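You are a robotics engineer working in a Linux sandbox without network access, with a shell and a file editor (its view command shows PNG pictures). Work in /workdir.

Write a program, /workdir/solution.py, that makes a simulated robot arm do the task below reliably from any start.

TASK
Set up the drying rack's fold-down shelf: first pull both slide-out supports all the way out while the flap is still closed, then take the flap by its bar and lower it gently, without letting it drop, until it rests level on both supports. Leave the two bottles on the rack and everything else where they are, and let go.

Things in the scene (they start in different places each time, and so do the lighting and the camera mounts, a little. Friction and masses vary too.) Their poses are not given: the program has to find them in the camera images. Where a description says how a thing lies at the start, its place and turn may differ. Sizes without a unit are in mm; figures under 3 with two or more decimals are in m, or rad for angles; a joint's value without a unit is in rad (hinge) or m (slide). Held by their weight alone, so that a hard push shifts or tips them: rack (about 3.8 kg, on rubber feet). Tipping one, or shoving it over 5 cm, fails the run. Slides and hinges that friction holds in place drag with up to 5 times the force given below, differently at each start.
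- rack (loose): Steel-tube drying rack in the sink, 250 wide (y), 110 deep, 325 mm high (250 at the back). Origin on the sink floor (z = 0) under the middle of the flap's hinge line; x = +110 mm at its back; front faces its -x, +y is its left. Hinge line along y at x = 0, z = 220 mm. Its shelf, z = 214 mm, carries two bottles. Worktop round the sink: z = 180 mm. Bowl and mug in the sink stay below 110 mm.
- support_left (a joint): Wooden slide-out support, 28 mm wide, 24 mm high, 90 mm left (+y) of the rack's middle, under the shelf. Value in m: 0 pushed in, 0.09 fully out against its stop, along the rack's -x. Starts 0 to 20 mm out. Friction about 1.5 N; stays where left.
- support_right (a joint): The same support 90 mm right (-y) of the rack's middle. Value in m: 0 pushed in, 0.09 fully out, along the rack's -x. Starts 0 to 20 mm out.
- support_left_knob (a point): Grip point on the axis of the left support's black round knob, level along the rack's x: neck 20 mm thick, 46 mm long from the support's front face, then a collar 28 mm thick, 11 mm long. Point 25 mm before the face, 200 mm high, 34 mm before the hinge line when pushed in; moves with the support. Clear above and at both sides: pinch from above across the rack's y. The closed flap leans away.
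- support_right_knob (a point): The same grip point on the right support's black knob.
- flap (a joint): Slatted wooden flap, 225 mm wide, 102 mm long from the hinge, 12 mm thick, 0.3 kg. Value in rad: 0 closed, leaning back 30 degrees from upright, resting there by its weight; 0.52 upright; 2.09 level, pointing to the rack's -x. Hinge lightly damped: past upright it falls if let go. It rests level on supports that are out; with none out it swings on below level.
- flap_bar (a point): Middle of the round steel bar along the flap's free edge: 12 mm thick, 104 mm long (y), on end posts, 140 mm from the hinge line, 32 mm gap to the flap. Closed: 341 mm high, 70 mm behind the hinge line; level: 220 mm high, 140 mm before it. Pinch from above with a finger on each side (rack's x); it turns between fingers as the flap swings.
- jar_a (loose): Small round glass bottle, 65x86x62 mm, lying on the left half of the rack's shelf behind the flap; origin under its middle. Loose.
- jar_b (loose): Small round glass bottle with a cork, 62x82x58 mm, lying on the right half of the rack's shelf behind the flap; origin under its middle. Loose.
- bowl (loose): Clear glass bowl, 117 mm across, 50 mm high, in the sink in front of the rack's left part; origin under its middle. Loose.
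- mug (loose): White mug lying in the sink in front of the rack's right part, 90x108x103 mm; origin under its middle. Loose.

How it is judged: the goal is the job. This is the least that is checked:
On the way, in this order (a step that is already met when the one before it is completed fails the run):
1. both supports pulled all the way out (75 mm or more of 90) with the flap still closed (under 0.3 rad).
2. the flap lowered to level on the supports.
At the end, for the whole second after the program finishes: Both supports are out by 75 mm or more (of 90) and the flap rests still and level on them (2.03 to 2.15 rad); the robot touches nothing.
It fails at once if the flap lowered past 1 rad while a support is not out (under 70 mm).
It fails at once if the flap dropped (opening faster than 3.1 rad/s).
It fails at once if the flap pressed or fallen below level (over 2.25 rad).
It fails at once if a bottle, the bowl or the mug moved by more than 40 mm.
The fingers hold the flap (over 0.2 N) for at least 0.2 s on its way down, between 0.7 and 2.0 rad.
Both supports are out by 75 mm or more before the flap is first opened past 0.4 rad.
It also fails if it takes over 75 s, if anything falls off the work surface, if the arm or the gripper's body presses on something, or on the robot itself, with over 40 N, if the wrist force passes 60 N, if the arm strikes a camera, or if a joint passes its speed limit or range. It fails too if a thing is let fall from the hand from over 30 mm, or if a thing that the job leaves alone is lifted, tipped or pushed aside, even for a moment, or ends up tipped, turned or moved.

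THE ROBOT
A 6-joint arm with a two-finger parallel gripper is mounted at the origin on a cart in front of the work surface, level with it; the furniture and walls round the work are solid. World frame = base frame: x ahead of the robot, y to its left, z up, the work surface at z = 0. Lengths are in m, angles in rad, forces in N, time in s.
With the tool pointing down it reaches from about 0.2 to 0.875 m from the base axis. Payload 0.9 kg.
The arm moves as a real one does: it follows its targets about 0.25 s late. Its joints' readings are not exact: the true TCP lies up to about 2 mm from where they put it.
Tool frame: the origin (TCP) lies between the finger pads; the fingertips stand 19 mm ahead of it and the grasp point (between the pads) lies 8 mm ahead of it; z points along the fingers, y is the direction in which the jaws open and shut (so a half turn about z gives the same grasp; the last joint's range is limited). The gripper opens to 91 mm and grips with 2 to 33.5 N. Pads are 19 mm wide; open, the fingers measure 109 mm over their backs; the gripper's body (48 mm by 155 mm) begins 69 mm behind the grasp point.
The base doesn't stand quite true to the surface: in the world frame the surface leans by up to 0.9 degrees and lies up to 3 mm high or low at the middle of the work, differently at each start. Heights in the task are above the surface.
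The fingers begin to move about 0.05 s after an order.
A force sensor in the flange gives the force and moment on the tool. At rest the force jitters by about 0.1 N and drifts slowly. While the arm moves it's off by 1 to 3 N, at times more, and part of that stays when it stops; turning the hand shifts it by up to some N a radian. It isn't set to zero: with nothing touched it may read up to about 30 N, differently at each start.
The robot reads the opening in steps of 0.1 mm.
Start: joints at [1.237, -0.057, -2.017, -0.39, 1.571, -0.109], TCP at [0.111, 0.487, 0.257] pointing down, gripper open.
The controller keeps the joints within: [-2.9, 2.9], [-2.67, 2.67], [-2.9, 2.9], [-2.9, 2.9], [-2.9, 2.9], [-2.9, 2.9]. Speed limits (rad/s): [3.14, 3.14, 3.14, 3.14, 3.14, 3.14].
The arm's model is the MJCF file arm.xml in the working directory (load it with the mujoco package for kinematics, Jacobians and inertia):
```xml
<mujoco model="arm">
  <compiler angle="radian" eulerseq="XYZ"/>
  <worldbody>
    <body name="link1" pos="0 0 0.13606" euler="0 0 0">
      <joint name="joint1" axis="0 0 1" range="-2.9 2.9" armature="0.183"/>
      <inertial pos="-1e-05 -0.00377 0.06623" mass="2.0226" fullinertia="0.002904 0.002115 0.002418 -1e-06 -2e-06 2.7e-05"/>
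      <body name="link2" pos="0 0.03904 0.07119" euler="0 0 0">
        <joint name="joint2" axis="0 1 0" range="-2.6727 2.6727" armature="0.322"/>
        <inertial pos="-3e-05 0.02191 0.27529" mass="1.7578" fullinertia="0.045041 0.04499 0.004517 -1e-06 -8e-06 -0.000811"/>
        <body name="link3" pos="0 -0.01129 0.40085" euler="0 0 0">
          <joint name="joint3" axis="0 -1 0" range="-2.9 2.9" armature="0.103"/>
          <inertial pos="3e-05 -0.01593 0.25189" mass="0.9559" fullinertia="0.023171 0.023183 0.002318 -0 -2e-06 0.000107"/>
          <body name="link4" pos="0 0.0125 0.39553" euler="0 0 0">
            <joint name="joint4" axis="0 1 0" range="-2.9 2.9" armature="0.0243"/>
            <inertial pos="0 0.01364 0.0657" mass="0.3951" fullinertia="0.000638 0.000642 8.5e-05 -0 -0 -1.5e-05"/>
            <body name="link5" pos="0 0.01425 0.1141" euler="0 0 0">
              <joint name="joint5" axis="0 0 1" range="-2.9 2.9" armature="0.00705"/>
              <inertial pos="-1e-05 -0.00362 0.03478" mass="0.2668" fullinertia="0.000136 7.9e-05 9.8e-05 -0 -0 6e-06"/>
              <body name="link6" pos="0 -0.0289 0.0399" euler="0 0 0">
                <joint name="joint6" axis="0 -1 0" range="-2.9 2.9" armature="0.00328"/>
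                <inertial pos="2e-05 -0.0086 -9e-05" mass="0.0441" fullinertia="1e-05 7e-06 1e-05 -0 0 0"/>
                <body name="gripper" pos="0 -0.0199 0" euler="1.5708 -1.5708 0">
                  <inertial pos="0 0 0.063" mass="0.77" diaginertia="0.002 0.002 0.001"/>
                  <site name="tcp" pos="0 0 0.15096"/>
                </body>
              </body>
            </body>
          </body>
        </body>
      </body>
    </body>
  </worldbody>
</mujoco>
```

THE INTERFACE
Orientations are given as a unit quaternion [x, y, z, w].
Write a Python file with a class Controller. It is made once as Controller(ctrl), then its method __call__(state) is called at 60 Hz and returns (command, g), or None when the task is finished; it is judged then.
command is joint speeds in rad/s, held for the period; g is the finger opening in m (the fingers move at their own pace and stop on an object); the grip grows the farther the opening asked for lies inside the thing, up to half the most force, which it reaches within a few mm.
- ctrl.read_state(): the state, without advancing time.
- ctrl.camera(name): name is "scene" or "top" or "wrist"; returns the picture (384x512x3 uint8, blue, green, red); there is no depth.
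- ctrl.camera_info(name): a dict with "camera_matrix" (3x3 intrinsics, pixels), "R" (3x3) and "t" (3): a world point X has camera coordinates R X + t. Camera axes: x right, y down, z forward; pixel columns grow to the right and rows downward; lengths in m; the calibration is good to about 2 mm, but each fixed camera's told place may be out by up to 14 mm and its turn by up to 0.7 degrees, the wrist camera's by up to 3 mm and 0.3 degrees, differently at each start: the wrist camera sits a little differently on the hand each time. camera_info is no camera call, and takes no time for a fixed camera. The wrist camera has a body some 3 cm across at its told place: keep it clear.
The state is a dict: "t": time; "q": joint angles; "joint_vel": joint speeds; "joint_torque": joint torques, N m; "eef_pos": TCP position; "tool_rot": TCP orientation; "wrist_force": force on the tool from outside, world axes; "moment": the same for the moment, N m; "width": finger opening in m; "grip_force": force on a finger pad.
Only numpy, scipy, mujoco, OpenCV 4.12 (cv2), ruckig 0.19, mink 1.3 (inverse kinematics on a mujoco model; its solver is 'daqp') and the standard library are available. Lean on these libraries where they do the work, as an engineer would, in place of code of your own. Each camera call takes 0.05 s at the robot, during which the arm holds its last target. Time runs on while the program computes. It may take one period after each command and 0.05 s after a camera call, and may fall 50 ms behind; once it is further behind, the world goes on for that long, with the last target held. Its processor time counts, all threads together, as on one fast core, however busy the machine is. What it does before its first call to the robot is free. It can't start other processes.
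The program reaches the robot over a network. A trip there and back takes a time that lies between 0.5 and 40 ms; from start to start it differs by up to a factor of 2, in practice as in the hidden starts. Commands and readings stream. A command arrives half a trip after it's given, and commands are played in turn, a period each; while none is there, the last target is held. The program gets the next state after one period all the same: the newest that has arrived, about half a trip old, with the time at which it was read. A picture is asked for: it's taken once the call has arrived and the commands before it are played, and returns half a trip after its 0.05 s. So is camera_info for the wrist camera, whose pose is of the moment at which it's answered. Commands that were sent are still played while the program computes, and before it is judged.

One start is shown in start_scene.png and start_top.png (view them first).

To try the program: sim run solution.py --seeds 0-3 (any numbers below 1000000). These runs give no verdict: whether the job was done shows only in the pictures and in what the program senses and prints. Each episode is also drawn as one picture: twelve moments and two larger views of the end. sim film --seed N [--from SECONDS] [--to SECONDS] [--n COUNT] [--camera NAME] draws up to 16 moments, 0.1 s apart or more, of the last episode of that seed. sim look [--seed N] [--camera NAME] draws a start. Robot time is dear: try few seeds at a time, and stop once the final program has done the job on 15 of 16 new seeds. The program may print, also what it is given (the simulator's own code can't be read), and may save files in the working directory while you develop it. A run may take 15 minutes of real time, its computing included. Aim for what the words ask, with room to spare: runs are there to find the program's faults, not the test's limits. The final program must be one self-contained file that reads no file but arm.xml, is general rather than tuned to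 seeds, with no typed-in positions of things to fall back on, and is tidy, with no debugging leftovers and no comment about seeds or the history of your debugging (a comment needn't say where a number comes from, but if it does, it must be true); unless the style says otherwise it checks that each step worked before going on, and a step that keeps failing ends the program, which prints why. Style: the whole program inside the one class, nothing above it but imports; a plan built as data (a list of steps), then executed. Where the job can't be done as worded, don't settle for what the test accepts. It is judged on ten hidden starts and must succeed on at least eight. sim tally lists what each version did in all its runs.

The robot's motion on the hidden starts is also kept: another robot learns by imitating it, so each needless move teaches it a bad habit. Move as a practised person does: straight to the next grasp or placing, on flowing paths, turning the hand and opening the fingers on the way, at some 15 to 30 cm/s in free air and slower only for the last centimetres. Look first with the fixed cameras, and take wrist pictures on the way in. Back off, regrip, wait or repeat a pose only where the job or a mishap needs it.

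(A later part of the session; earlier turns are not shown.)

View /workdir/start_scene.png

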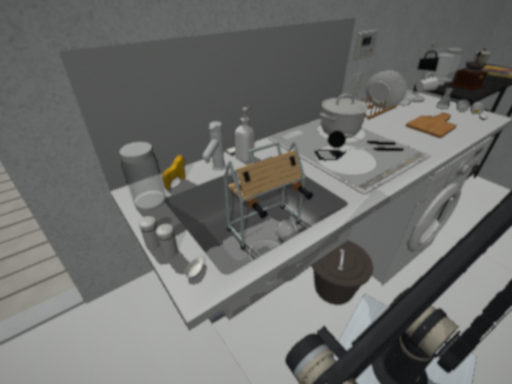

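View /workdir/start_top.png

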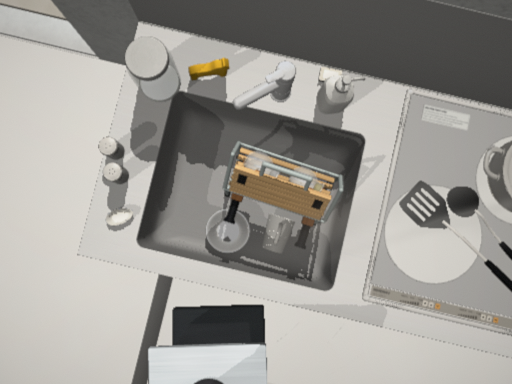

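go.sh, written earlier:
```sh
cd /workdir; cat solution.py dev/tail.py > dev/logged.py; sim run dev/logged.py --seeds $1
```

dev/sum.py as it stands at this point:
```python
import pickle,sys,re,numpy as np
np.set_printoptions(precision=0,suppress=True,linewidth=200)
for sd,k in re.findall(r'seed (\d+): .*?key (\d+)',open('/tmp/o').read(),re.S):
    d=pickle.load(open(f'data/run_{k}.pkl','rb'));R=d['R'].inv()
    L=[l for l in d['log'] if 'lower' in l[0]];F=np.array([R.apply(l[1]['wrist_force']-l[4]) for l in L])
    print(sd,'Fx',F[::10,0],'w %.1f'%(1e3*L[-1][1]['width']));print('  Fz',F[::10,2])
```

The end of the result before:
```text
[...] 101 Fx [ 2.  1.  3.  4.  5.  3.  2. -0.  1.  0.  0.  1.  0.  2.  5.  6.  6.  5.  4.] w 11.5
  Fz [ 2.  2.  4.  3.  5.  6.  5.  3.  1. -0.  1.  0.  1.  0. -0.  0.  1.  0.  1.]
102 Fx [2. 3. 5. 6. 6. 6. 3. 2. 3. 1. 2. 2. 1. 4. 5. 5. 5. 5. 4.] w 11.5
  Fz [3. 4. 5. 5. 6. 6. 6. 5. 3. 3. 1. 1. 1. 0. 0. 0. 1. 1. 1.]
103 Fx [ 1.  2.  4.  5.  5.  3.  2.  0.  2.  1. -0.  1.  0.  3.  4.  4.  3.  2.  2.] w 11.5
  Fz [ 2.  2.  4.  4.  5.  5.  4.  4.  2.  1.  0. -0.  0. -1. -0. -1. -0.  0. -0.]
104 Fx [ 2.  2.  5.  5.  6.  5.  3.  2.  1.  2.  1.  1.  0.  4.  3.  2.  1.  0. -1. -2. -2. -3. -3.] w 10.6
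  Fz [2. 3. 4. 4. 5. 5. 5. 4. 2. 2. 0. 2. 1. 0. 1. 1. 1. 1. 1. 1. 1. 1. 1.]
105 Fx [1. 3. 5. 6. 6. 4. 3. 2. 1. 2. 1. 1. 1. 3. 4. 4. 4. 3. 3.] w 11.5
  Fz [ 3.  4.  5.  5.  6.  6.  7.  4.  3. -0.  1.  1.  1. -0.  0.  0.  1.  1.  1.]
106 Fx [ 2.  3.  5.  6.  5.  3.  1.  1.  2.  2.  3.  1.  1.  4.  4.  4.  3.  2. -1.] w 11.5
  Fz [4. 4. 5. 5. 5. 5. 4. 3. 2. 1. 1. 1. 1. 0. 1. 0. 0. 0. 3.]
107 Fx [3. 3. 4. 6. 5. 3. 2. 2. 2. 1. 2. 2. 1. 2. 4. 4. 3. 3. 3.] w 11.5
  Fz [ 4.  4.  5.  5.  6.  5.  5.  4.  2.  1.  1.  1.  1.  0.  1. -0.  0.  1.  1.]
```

```bash
cd /workdir; sh dev/go.sh 108-115 > /tmp/o; grep -v "drawn\|printed\|key" /tmp/o | sed 's/(forces.*limit)//'; cat /tmp/o1 /tmp/o > /tmp/all; python - <<'E'
import re,cv2,numpy as np,pickle
t=open('/tmp/all').read();K=dict(re.findall(r'seed (\d+): .*?key (\d+)',t,re.S));T=[]
for s,f in re.findall(r'seed (\d+) drawn, picture: (\S+)',t):
    d=pickle.load(open(f'data/run_{K[s]}.pkl','rb'))
    a=cv2.resize(d['tops'][0][0],(600,450));b=cv2.imread(f)[675:,600:]
    T.append(np.hstack([x[100:330,180:430] for x in(a,b)]))
    L=[l[1] for l in d['log'] if 'lower' in l[0]];P=np.array([l['eef_pos'] for l in L]);tt=np.array([l['t'] for l in L])
    print(s,round((np.linalg.norm(P[4:]-P[:-4],axis=1)/(tt[4:]-tt[:-4])).max()/.14,2),end='; ')
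cv2.imwrite('m.png',np.vstack([np.hstack(T[i:i+4]) for i in range(0,16,4)]))
E
```

View /workdir/m.png

```text
seed 108: ran (17.87 s)
  peaks : {'wrist_N': 10.58, 'joint_speed': 0.61}
    top [ 626.6  -91.4  269.9    3.1   -0.5 -280.7] wrist [ 624.7  -80.6  267.7   11.5    4.9 -280.2] left 0.4 right 11.2
    felt True -0.1 [ 9.2  2.4 -4.0] top [ 625.6  -91.4  270.3    2.6    0.0 -276.1] left 89.9
    felt True -0.2 [ 8.7 -3.6 -1.7] top [ 625.1  -90.9  269.5    3.3   -0.7 -278.8] right 87.9
    felt True -1.0 [ 1.1 -0.4  6.0] Both supports are out and the flap rests on them.
seed 109: ran (18.22 s)
  peaks : {'wrist_N': 11.07, 'joint_speed': 0.57}
    top [ 594.8 -208.2  269.0  -15.7    2.1 -224.6] wrist [ 599.8 -188.3  268.2  -15.7   -1.0 -233.2] left 11.3 right 2.0
    felt False 0.4 [ 6.6 -0.3 -1.3] top [ 594.4 -208.0  269.8  -15.7    2.1 -224.3] left 90.4
    felt False 0.3 [ 8.3 -3.1  1.2] top [ 594.3 -208.0  269.2  -15.7    1.2 -225.5] right 89.4
    felt True 0.0 [ 0.2 -2.9  4.9] Both supports are out and the flap rests on them.
seed 110: ran (17.92 s)
  peaks : {'wrist_N': 11.21, 'joint_speed': 0.54}
    top [ 512.0 -188.8  263.6    0.2   -1.1 -186.9] wrist [ 535.6 -187.0  268.0    5.5   -5.1 -186.2] left 16.6 right 16.9
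    felt False 0.3 [ 7.4 -0.4 -0.2] top [ 511.5 -188.8  264.1    0.6   -1.1 -185.2] left 90.0
    felt False 0.3 [ 6.9 -3.1 -2.6] top [ 511.2 -188.7  263.4    0.9   -0.9 -188.2] right 90.0
    felt True 2.0 [-2.3  0.9  4.1] Both supports are out and the flap rests on them.
seed 111: ran (18.6 s)
  peaks : {'wrist_N': 11.15, 'joint_speed': 0.55}
    top [ 559.2 -205.4  263.7  -11.3   -0.6 -157.8] wrist [ 559.9 -191.7  265.3  -11.0    0.3 -144.9] left 18.6 right 11.6
    felt False 0.3 [3.4 2.7 5.5] top [ 559.2 -205.4  263.6  -11.5   -0.9 -158.1] left 91.1
    felt False 0.3 [ 7.1 -1.4 -0.6] top [ 559.2 -205.4  263.2   -7.8   -0.9 -156.9] right 91.6
    felt True 6.3 [-7.9  0.5  3.7] Both supports are out and the flap rests on them.
seed 112: ran (18.72 s)
  peaks : {'wrist_N': 11.54, 'joint_speed': 0.61}
    top [ 576.6  -58.5  267.3    1.4   -5.4 -371.9] wrist [ 574.9  -73.0  260.0   -4.9   -6.6 -372.3] left 2.9 right 7.1
    felt False 0.3 [5.1 3.6 0.4] top [ 576.5  -58.5  266.0    1.8   -5.6 -370.3] left 91.5
    felt False 0.4 [1.9 0.2 4.5] top [ 576.4  -58.5  266.7    2.4   -6.6 -370.9] right 91.6
    felt True 7.6 [-2.2 -6.2  5.2] Both supports are out and the flap rests on them.
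seed 113: ran (18.2 s)
  peaks : {'wrist_N': 8.79, 'joint_speed': 0.58}
    top [ 597.6 -151.7  264.4    3.4   -0.3 -318.9] wrist [ 584.2 -158.0  266.9   -1.9    5.4 -315.5] left 17.9 right 4.1
    felt False 0.5 [5.0 2.4 1.0] top [ 597.3 -151.7  265.5    4.1   -0.2 -318.5] left 90.1
    felt False 0.3 [2.5 2.4 5.3] top [ 597.4 -151.8  264.8    3.4    0.0 -318.4] right 89.2
    felt True -0.2 [-0.2 -0.4  4.6] Both supports are out and the flap rests on them.
seed 114: ran (18.22 s)
  peaks : {'wrist_N': 9.69, 'joint_speed': 0.56}
    top [ 572.5 -229.2  267.0   -7.5    0.6 -223.2] wrist [ 589.3 -215.5  264.3   -9.1   -2.5 -221.3] left 10.0 right 17.1
    felt False 0.3 [ 7.8 -0.6 -1.1] top [ 572.0 -229.1  267.0   -7.9    0.1 -221.2] left 90.4
    felt False 0.3 [ 3.1 -0.7  3.9] top [ 571.9 -229.0  266.6   -7.2    0.0 -222.8] right 90.3
    felt True 2.5 [-0.9 -3.7  4.3] Both supports are out and the flap rests on them.
seed 115: ran (18.29 s)
  peaks : {'wrist_N': 10.03, 'joint_speed': 0.59}
    top [ 593.6  -76.9  259.7   -1.9   -0.4 -252.0] wrist [ 601.2  -74.2  263.4   -2.1    1.2 -250.8] left 5.0 right 8.8
    felt False 0.3 [6.2 1.0 0.7] top [ 593.4  -77.0  260.0   -2.3   -0.3 -251.8] left 90.8
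    felt False 0.4 [ 5.8 -1.6  0.1] top [ 593.3  -76.8  260.1   -2.8   -0.2 -253.5] right 90.7
    felt True 1.3 [-1.5 -5.2  3.9] Both supports are out and the flap rests on them.
8 run
100 1.17; 101 1.16; 102 1.17; 103 1.17; 104 1.16; 105 1.17; 106 1.17; 107 1.17; 108 1.17; 109 1.16; 110 1.17; 111 1.17; 112 1.16; 113 1.17; 114 1.16; 115 1.17;
```

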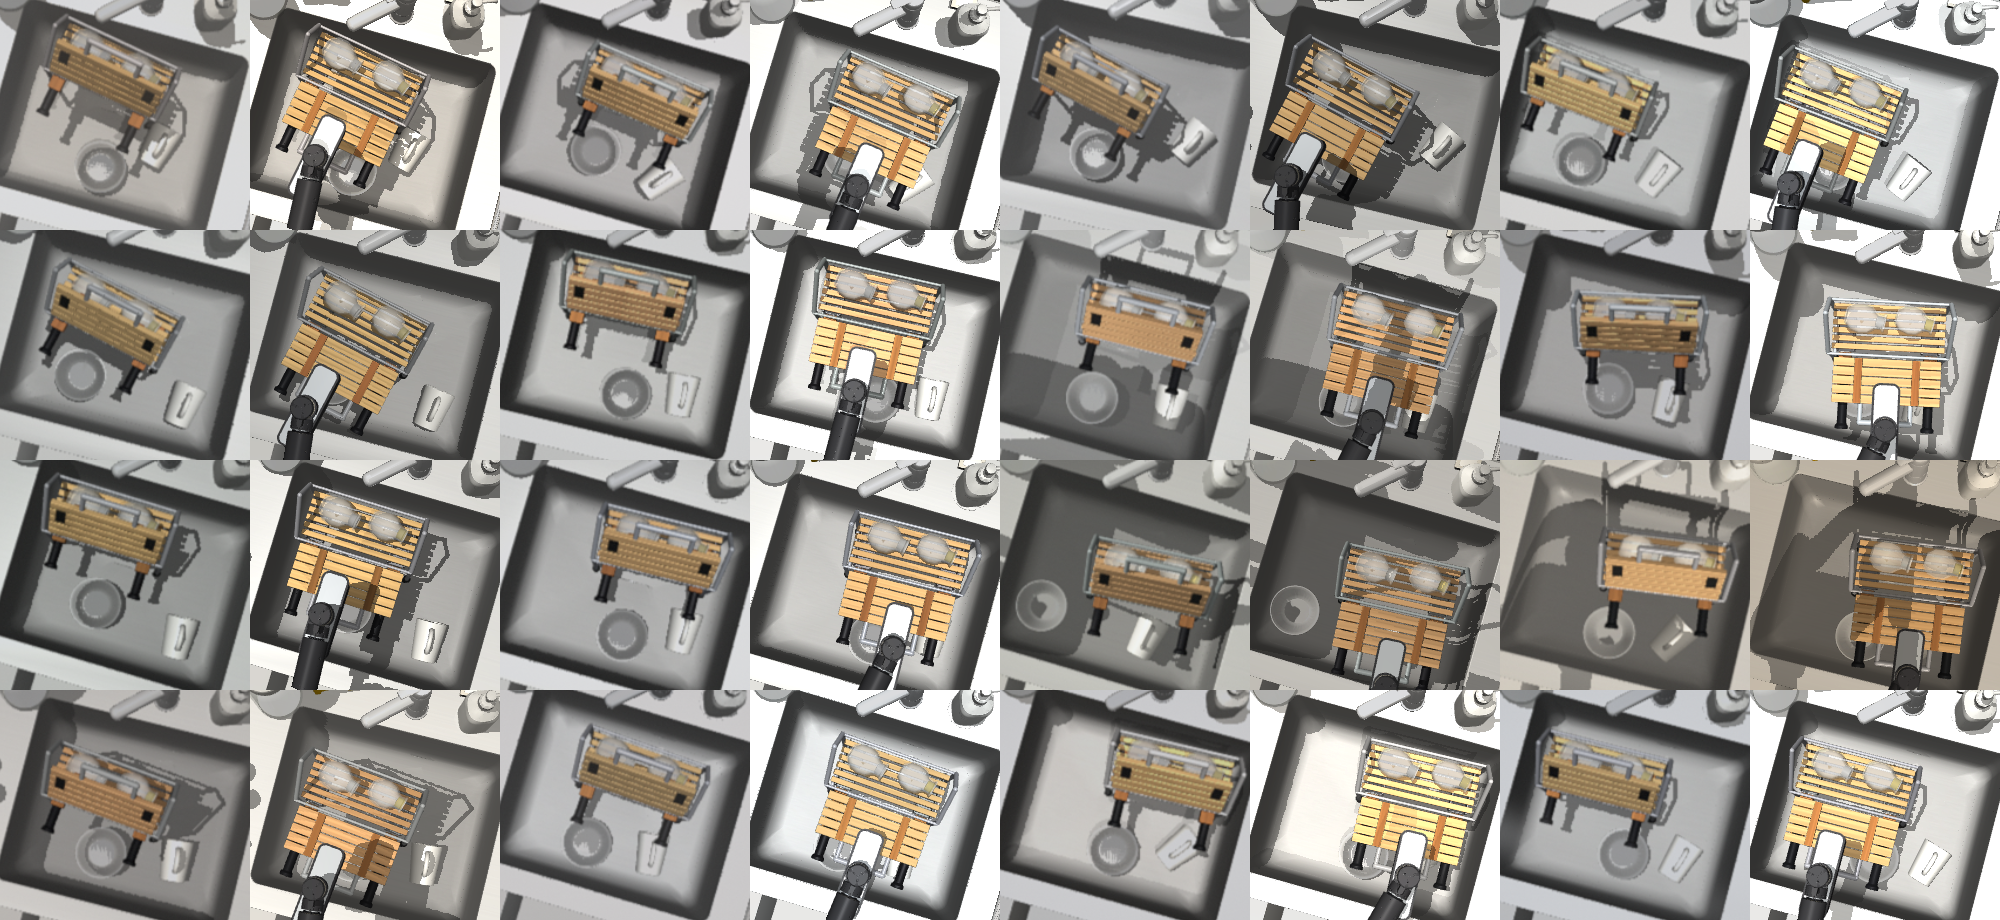

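```bash
cd /workdir; sim run solution.py --seeds 116; sim tally; sed -n 1,300p solution.py
```

```text
seed 116: ran (17.65 s)
  peaks (forces smoothed over 0.04 s; joint_speed as a share of its limit): {'wrist_N': 12.51, 'joint_speed': 0.54}
  printed:
    Both supports are out and the flap rests on them.
seed 116 drawn, picture: /workdir/pics/film_43_116.png
1 run
version 1, dev/grab.py: 8 runs, on seeds 0-7; peak wrist force 0 N, highest fall 0 mm, largest shift of a thing to be left alone 0 mm
version 2, dev/survey.py: 3 runs, on seeds 1-2,6; peak wrist force 1 N, highest fall 0 mm, largest shift of a thing to be left alone 0 mm
version 3, dev/logged.py: 1 runs, on seeds 1; peak wrist force 11 N, highest fall 0 mm, largest shift of a thing to be left alone 2 mm
version 4, dev/logged.py: 3 runs, on seeds 1-3; peak wrist force 11 N, highest fall 0 mm, largest shift of a thing to be left alone 1 mm
version 5, dev/logged.py: 3 runs, on seeds 2-4; peak wrist force 13 N, highest fall 0 mm, largest shift of a thing to be left alone 1 mm
version 6, dev/exp.py: 1 runs, on seeds 3; peak wrist force 12 N, highest fall 0 mm, largest shift of a thing to be left alone 1 mm
version 7, dev/exp.py: 1 runs, on seeds 3; peak wrist force 12 N, highest fall 0 mm, largest shift of a thing to be left alone 1 mm
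version 8, dev/logged.py: 5 runs, on seeds 3-7; peak wrist force 13 N, highest fall 0 mm, largest shift of a thing to be left alone 1 mm
version 9, dev/fault.py: 1 runs, on seeds 7; peak wrist force 9 N, highest fall 0 mm, largest shift of a thing to be left alone 2 mm
version 10, dev/logged.py: 16 runs, on seeds 100-115; peak wrist force 12 N, highest fall 0 mm, largest shift of a thing to be left alone 2 mm
version 11, solution.py as it stands: 1 runs, on seeds 116; peak wrist force 12 N, highest fall 0 mm, largest shift of a thing to be left alone 0 mm
import itertools

import cv2
import mink
import mujoco
import numpy as np
import ruckig
from scipy.interpolate import BPoly
from scipy.ndimage import map_coordinates
from scipy.optimize import least_squares
from scipy.spatial.transform import Rotation, Slerp


class Controller:
    """Pulls out the drying rack's two supports, then lowers its flap onto them.

    Each step of the plan is a generator that yields one command per period and
    raises Failure if its check fails. Units are m, rad, s and N. Places are in
    the rack's frame unless they are called world or tool.
    """

    class Failure(Exception):
        """A step did not work."""

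    DT = 1 / 60
    PICTURE_TIME = 0.05
    TRIES = 3
    HOME = np.array([1.237, -0.057, -2.017, -0.39, 1.571, -0.109])

    # The rack.
    BACK, LEFT, UP = np.eye(3)
    MOST_LEAN = np.radians(0.9)
    SUPPORT_Y = {"left": 0.09, "right": -0.09}
    STROKE, FULLY_OUT = 0.09, 0.086
    FACE_X, KNOB_X, KNOB_Z, KNOB_THICKNESS = -0.009, -0.034, 0.2, 0.02
    HINGE = np.array([0.0, 0.0, 0.22])
    UPRIGHT, LEVEL = np.radians(30), np.radians(120)
    BAR_RADIUS, BAR_THICKNESS = 0.14, 0.012
    # The flap's two black pads: from the hinge, off the flap's mid-plane, across.
    PAD_FROM, PAD_TO, PAD_OUT, PAD_HALF_WIDTH = 0.053, 0.0875, 0.0073, 0.01

    # The hand. At the knobs it leans back to keep the wrist camera off the flap.
    KNOB_HAND = Rotation.from_euler("YX", [-12, 180], degrees=True)
    BAR_HAND = Rotation.from_euler("ZX", [90, 180], degrees=True)
    KNOB_DEPTH, BAR_DEPTH = 0.008, 0.006  # of the thing held, ahead of the TCP
    TAKE_ANGLE = 0.02  # the flap angle for which the hand is placed at the bar
    KNOB_OPENING, BAR_OPENING, BAR_RELEASE = 0.046, 0.038, 0.03
    FREE_SPEED, WORK_SPEED, TOUCH_SPEED = 0.3, 0.16, 0.01
    TURN_SPEED = 1.1  # averaged over a move

    def __init__(self, ctrl):
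        self.ctrl = ctrl
        self.arm = mink.Configuration(mujoco.MjModel.from_xml_path("arm.xml"))
        self.tcp_task = mink.FrameTask("tcp", "site", 1.0, 0.3)
        self.plan = [
            (self._find_rack,),
            (self._calibrate_wrist_camera,),
            (self._approach_and_measure,),
            (self._take_knob, "left"),
            (self._pull_support, "left"),
            (self._take_knob, "right"),
            (self._pull_support, "right"),
            (self._take_bar,),
            (self._lower_flap,),
            (self._withdraw,),
        ]
        self.state = ctrl.read_state()
        # The arm may sag a little from its first target, which is what the commands add to.
        at_home = np.allclose(self.state["q"], self.HOME, atol=0.02)
        self.arm.update(self.HOME if at_home else self.state["q"])
        # The commanded TCP pose (world), path speed and finger opening.
        tcp = self.arm.get_transform_frame_to_world("tcp", "site")
        self.position = np.array(tcp.translation())
        self.hand = Rotation.from_matrix(tcp.rotation().as_matrix())
        self.speed = 0.0
        self.opening = self.state["width"]
        # Measured on the way. Rack poses are x, y, z and three Euler angles.
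        self.rack = None
        self.rack_from_top = None  # as the top camera sees it, with that camera's error
        self.mount = None  # the wrist camera in the tool frame
        self.idle_force = None  # the reading just before the last pinch
        self.extension = {}
        self.commands = self._execute()

    def __call__(self, state):
        self.state = state
        return next(self.commands, None)

    def _execute(self):
        for step, *args in self.plan:
            try:
                yield from step(*args)
            except self.Failure as why:
                print("Stopped at" + step.__name__.replace("_", " "), *args, "-", why)
                return
        print("Both supports are out and the flap rests on them.")

    # ------------------------------------------------------------------ steps

    def _find_rack(self):
        """Place the rack roughly with the top camera."""
        for _ in range(self.TRIES):
            self.rack = self.rack_from_top = self._see_rack(*self._top_view())
            if self.rack is not None:
                return
            yield self._hold()
        raise self.Failure("the top camera does not show the closed flap")

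    def _calibrate_wrist_camera(self):
        """Correct the camera's told place by where it sees the fingertips."""
        told = self.ctrl.camera_info("wrist")
        self.state = self.ctrl.read_state()
        self.mount = dict(told, R=told["R"] @ Rotation.from_quat(self.state["tool_rot"]).as_matrix(),
                          t=told["R"] @ self.state["eef_pos"] + told["t"])
        for _ in range(self.TRIES):
            shift = self._fingertip_shift(self.ctrl.camera("wrist"))
            if shift is not None:
                self.mount["t"] = self.mount["t"] + shift
                return
            yield self._hold()
        print("Fingertips not seen: using the wrist camera's told place.")

    def _approach_and_measure(self):
        """Swing in over the left knob and measure the rack on the way down."""
        start = self._to_rack(self.position)
        view = np.array([-0.055, 0.07, 0.39])
        rise = np.append((0.7 * start + 0.3 * view)[:2], 0.46)
        yield from self._travel([rise, view + 0.16 * self.UP, view + 0.09 * self.UP, view],
                                self.KNOB_HAND, self.KNOB_OPENING, end_speed=self.WORK_SPEED)
        if not self._measure_rack():
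            yield from self._travel([view - 0.035 * self.UP], self.KNOB_HAND)
            yield from self._look_again()

    def _take_knob(self, side):
        yield from self._take(lambda: self._knob_tcp(side), self.KNOB_HAND, self.KNOB_OPENING,
                              self.KNOB_THICKNESS, clearance=0.085)

    def _pull_support(self, side):
        """Pull briskly to just short of the stop, feel for it, let go and check by sight."""
        for attempt in range(self.TRIES):
            if attempt:
                yield from self._take_knob(side)
            start = self._to_rack(self.position)
            length = self.STROKE - self.extension[side]
            stop = self._to_rack(self.state["eef_pos"]) - length * self.BACK
            for done in self._profile(max(length - 0.002, 0.001), self.WORK_SPEED, self.TOUCH_SPEED):
                start += self._give_way(self.LEFT)
                yield self._command(self._to_world(start - done * self.BACK), self.hand)
            yield from self._feel_for(stop, -self.BACK, self.LEFT, early=0.002, late=0.0003)
            yield from self._let_go(self.KNOB_OPENING)
            view = self._wrist_view()
            self._follow_rack()
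            self.extension[side] = self._see_extension(*view, side, least=0.04)
            if self.extension[side] is None:
                yield from self._look_again()
            if self.extension[side] > self.FULLY_OUT:
                return
        raise self.Failure(f"the support comes out only {1000 * self.extension[side]:.0f} mm")

    def _take_bar(self):
        """Aim slightly to the front: there the flap yields, behind is its stop."""
        yield from self._take(lambda: self._bar_tcp(self.TAKE_ANGLE), self.BAR_HAND, self.BAR_OPENING,
                              self.BAR_THICKNESS, clearance=0.09)

    def _lower_flap(self):
        """Carry the bar round the hinge, then set the flap down by feel."""
        length = (self.LEVEL - self.TAKE_ANGLE) * self.BAR_RADIUS - 0.002
        give = self._to_rack(self.position) - self._bar_tcp(self.TAKE_ANGLE)
        for done in self._profile(length, self.WORK_SPEED, self.TOUCH_SPEED, acceleration=0.3):
            angle = self.TAKE_ANGLE + done / self.BAR_RADIUS
            give += self._give_way(self._on_flap(1.0, angle=angle) - self.HINGE)
            self._check_held(self.BAR_THICKNESS)
            yield self._command(self._to_world(self._bar_tcp(angle) + give), self.hand)
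        # The bar rolls along the pads as it turns, so the hand's last height varies.
        level = self._bar_tcp(self.LEVEL)
        if not (yield from self._feel_for(level, -self.UP, self.BACK, early=0.008, late=0.018)):
            raise self.Failure("the flap does not meet the supports")

    def _withdraw(self):
        yield from self._let_go(self.BAR_RELEASE)
        yield from self._travel([self._to_rack(self.position) + 0.07 * self.UP], self.BAR_HAND)
        yield from self._arrive(0.01)

    # ---------------------------------------------------------------- contact

    def _take(self, goal, hand, opening, thickness, clearance):
        """Pinch a thing from above, at goal(); after a miss, measure the rack afresh."""
        for tries_left in reversed(range(self.TRIES)):
            try:
                yield from self._hop(goal(), hand, opening, clearance)
                yield from self._pinch(thickness, jaws=hand.apply([0, 1, 0]))
                return
            except self.Failure:
                yield from self._let_go(opening)
                if not tries_left:
                    raise
            yield from self._look_again()

    def _look_again(self):
        """Measure the rack from a standstill above it."""
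        for height in np.linspace(0.43, 0.49, self.TRIES):
            yield from self._hop(np.array([-0.055, 0.05, height]), self.KNOB_HAND, self.KNOB_OPENING, 0.0)
            yield from self._arrive(0.005)
            if self._measure_rack():
                self.rack_from_top = self._see_rack(*self._top_view())
                return
        raise self.Failure("the wrist pictures do not match the rack")

    def _pinch(self, thickness, jaws):
        """Close the fingers as the hand arrives, yielding along the jaws' axis."""
        yield from self._arrive(0.012)
        self.opening = thickness + 0.008
        yield from self._arrive(0.004)
        self.idle_force = np.array(self.state["wrist_force"])
        self.opening = thickness - 0.005
        for _ in self._periods(1.0):
            yield self._nudge(self._give_way(jaws))
            if self.state["grip_force"] > 3 and self.state["width"] < thickness + 0.001:
                break
        self._check_held(thickness)

    def _check_held(self, thickness):
        if abs(self.state["width"] - thickness) > 0.0035:
            raise self.Failure(f"no hold: the fingers are {1000 * self.state['width']:.0f} mm apart")

    def _let_go(self, opening):
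        self.opening = opening
        yield from self._wait(lambda: self.state["grip_force"] < 1, "the fingers do not let go")

    def _feel_for(self, place, direction, sideways, early, late):
        """Creep on until resistance rises, from `early` before a place to `late` past it; true if it does."""
        resistance = []
        for _ in self._periods(1.5 + late / self.TOUCH_SPEED):
            resistance.append(-self._force() @ direction)
            past = (self._to_rack(self.state["eef_pos"]) - place) @ direction
            if past > -early and min(resistance[-3:]) > np.median(resistance) + 2.0:
                return True
            if past > late:
                break
            yield self._nudge(direction * self.TOUCH_SPEED * self.DT + self._give_way(sideways))
        return False

    def _force(self):
        """The force on the hand from the thing held."""
        return self._turn(self.rack).apply(self.state["wrist_force"] - self.idle_force, inverse=True)

    def _give_way(self, axis):
        """One period's yielding to the force along an axis, beyond the sensor's error."""
        force = self._force() @ axis
        return axis * (force - np.clip(force, -2.0, 2.0)) * 0.0005 * self.DT

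    # ----------------------------------------------------------------- motion

    def _hop(self, goal, hand, opening, clearance):
        """Leave upwards, arch over and come straight down on the goal."""
        start = self._to_rack(self.position)
        if np.linalg.norm(goal - start) < 0.02:  # the fingers are round the thing already
            clearance = 0.0
        rise = max(goal[2] + clearance - start[2], 0.0) * self.UP
        fall = clearance * self.UP
        yield from self._travel([start + 0.7 * rise, start + rise, goal + fall, goal + 0.7 * fall, goal],
                                hand, opening)

    def _travel(self, controls, hand, opening=None, end_speed=0.0):
        """Follow a Bezier curve, turning the hand and setting the fingers on the way."""
        controls = np.vstack([self.position, self._to_world(controls)])
        curve = BPoly(controls[:, None], [0, 1])
        knots = np.linspace(0, 1, 200)
        arc = np.append(0, np.cumsum(np.linalg.norm(np.diff(curve(knots), axis=0), axis=1)))
        hand = self._turn(self.rack) * hand
        turn = Slerp([0, 1], Rotation.concatenate([self.hand, hand]))
        turn_time = (hand * self.hand.inv()).magnitude() / self.TURN_SPEED
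        speed = np.clip(arc[-1] / max(turn_time, self.DT), self.WORK_SPEED, self.FREE_SPEED)
        openings = [self.opening, opening or self.opening]
        for done in self._profile(arc[-1], speed, end_speed):
            share = np.sin(np.interp(done / arc[-1], [0.1, 0.85], [0, np.pi / 2])) ** 2
            self.opening = np.interp(share, [0, 1], openings)
            yield self._command(curve(np.interp(done, arc, knots)), turn(share))

    def _profile(self, length, speed, end_speed, acceleration=0.7):
        """The jerk-limited distance along a path, period by period."""
        limits = ruckig.InputParameter(1)
        limits.current_position, limits.current_velocity = [0.0], [self.speed]
        limits.target_position, limits.target_velocity = [length], [end_speed]
        limits.max_velocity, limits.max_acceleration, limits.max_jerk = [speed], [acceleration], [5.0]
        trajectory = ruckig.Trajectory(1)
        ruckig.Ruckig(1).calculate(limits, trajectory)
        self.speed = end_speed
        for time in np.linspace(0, trajectory.duration, len(self._periods(trajectory.duration)) + 1)[1:]:
            yield trajectory.at_time(time)[0][0]

    def _arrive(self, tolerance):
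        """Wait until the TCP is near its target, or has come to rest within twice the tolerance."""
        def arrived():
            at_rest = np.abs(self.state["joint_vel"][:3]).max() < 0.005
            return np.linalg.norm(self.state["eef_pos"] - self.position) < tolerance * (2 if at_rest else 1)

        yield from self._wait(arrived, "the arm does not reach its target")

    def _wait(self, condition, complaint):
```

View /workdir/pics/film_43_116.png

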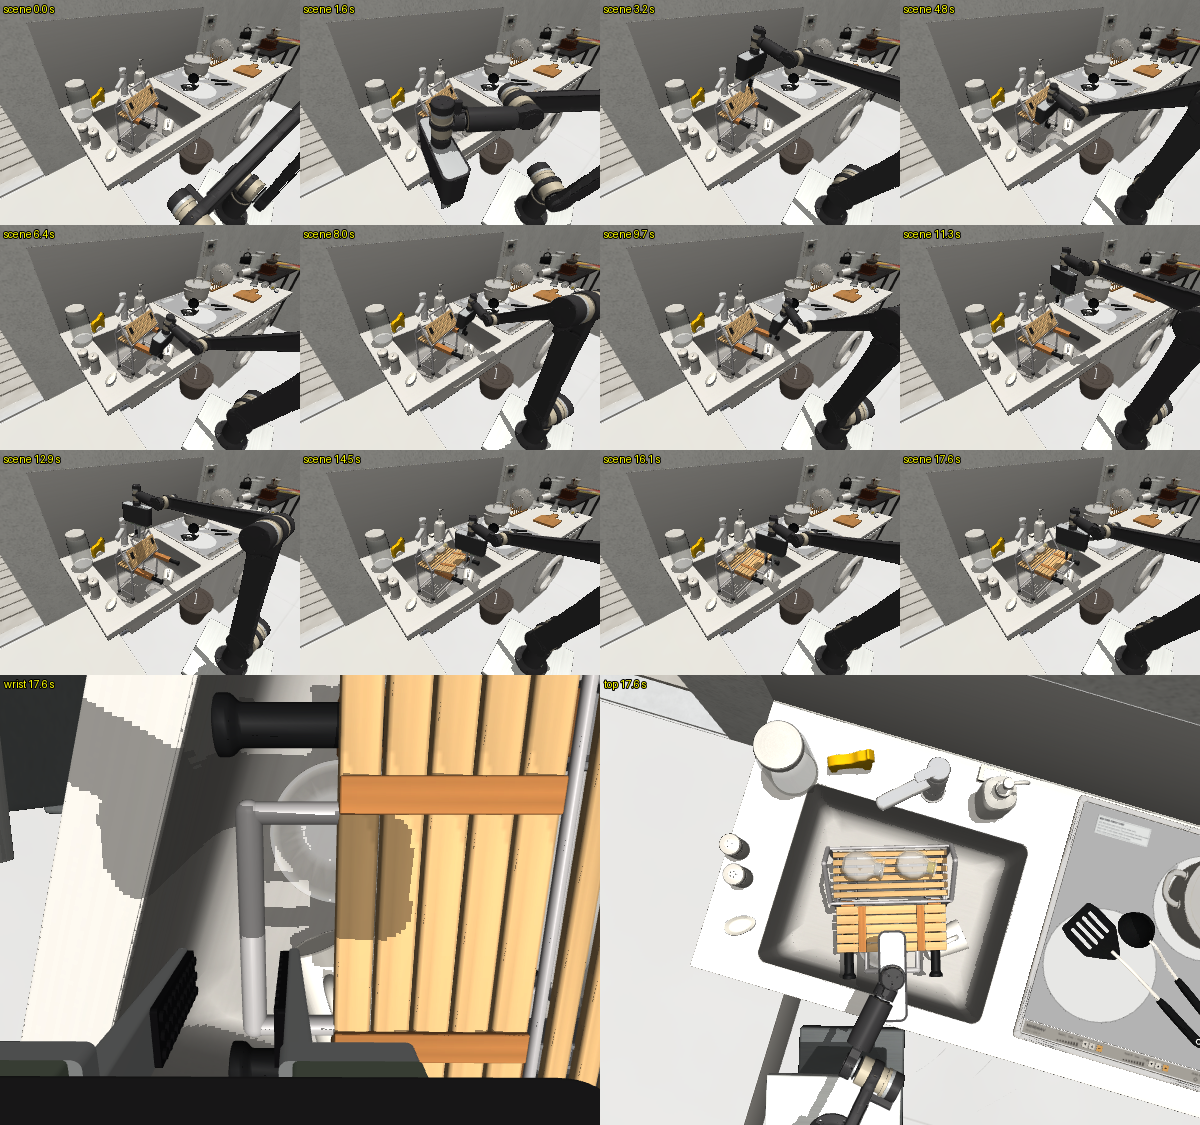

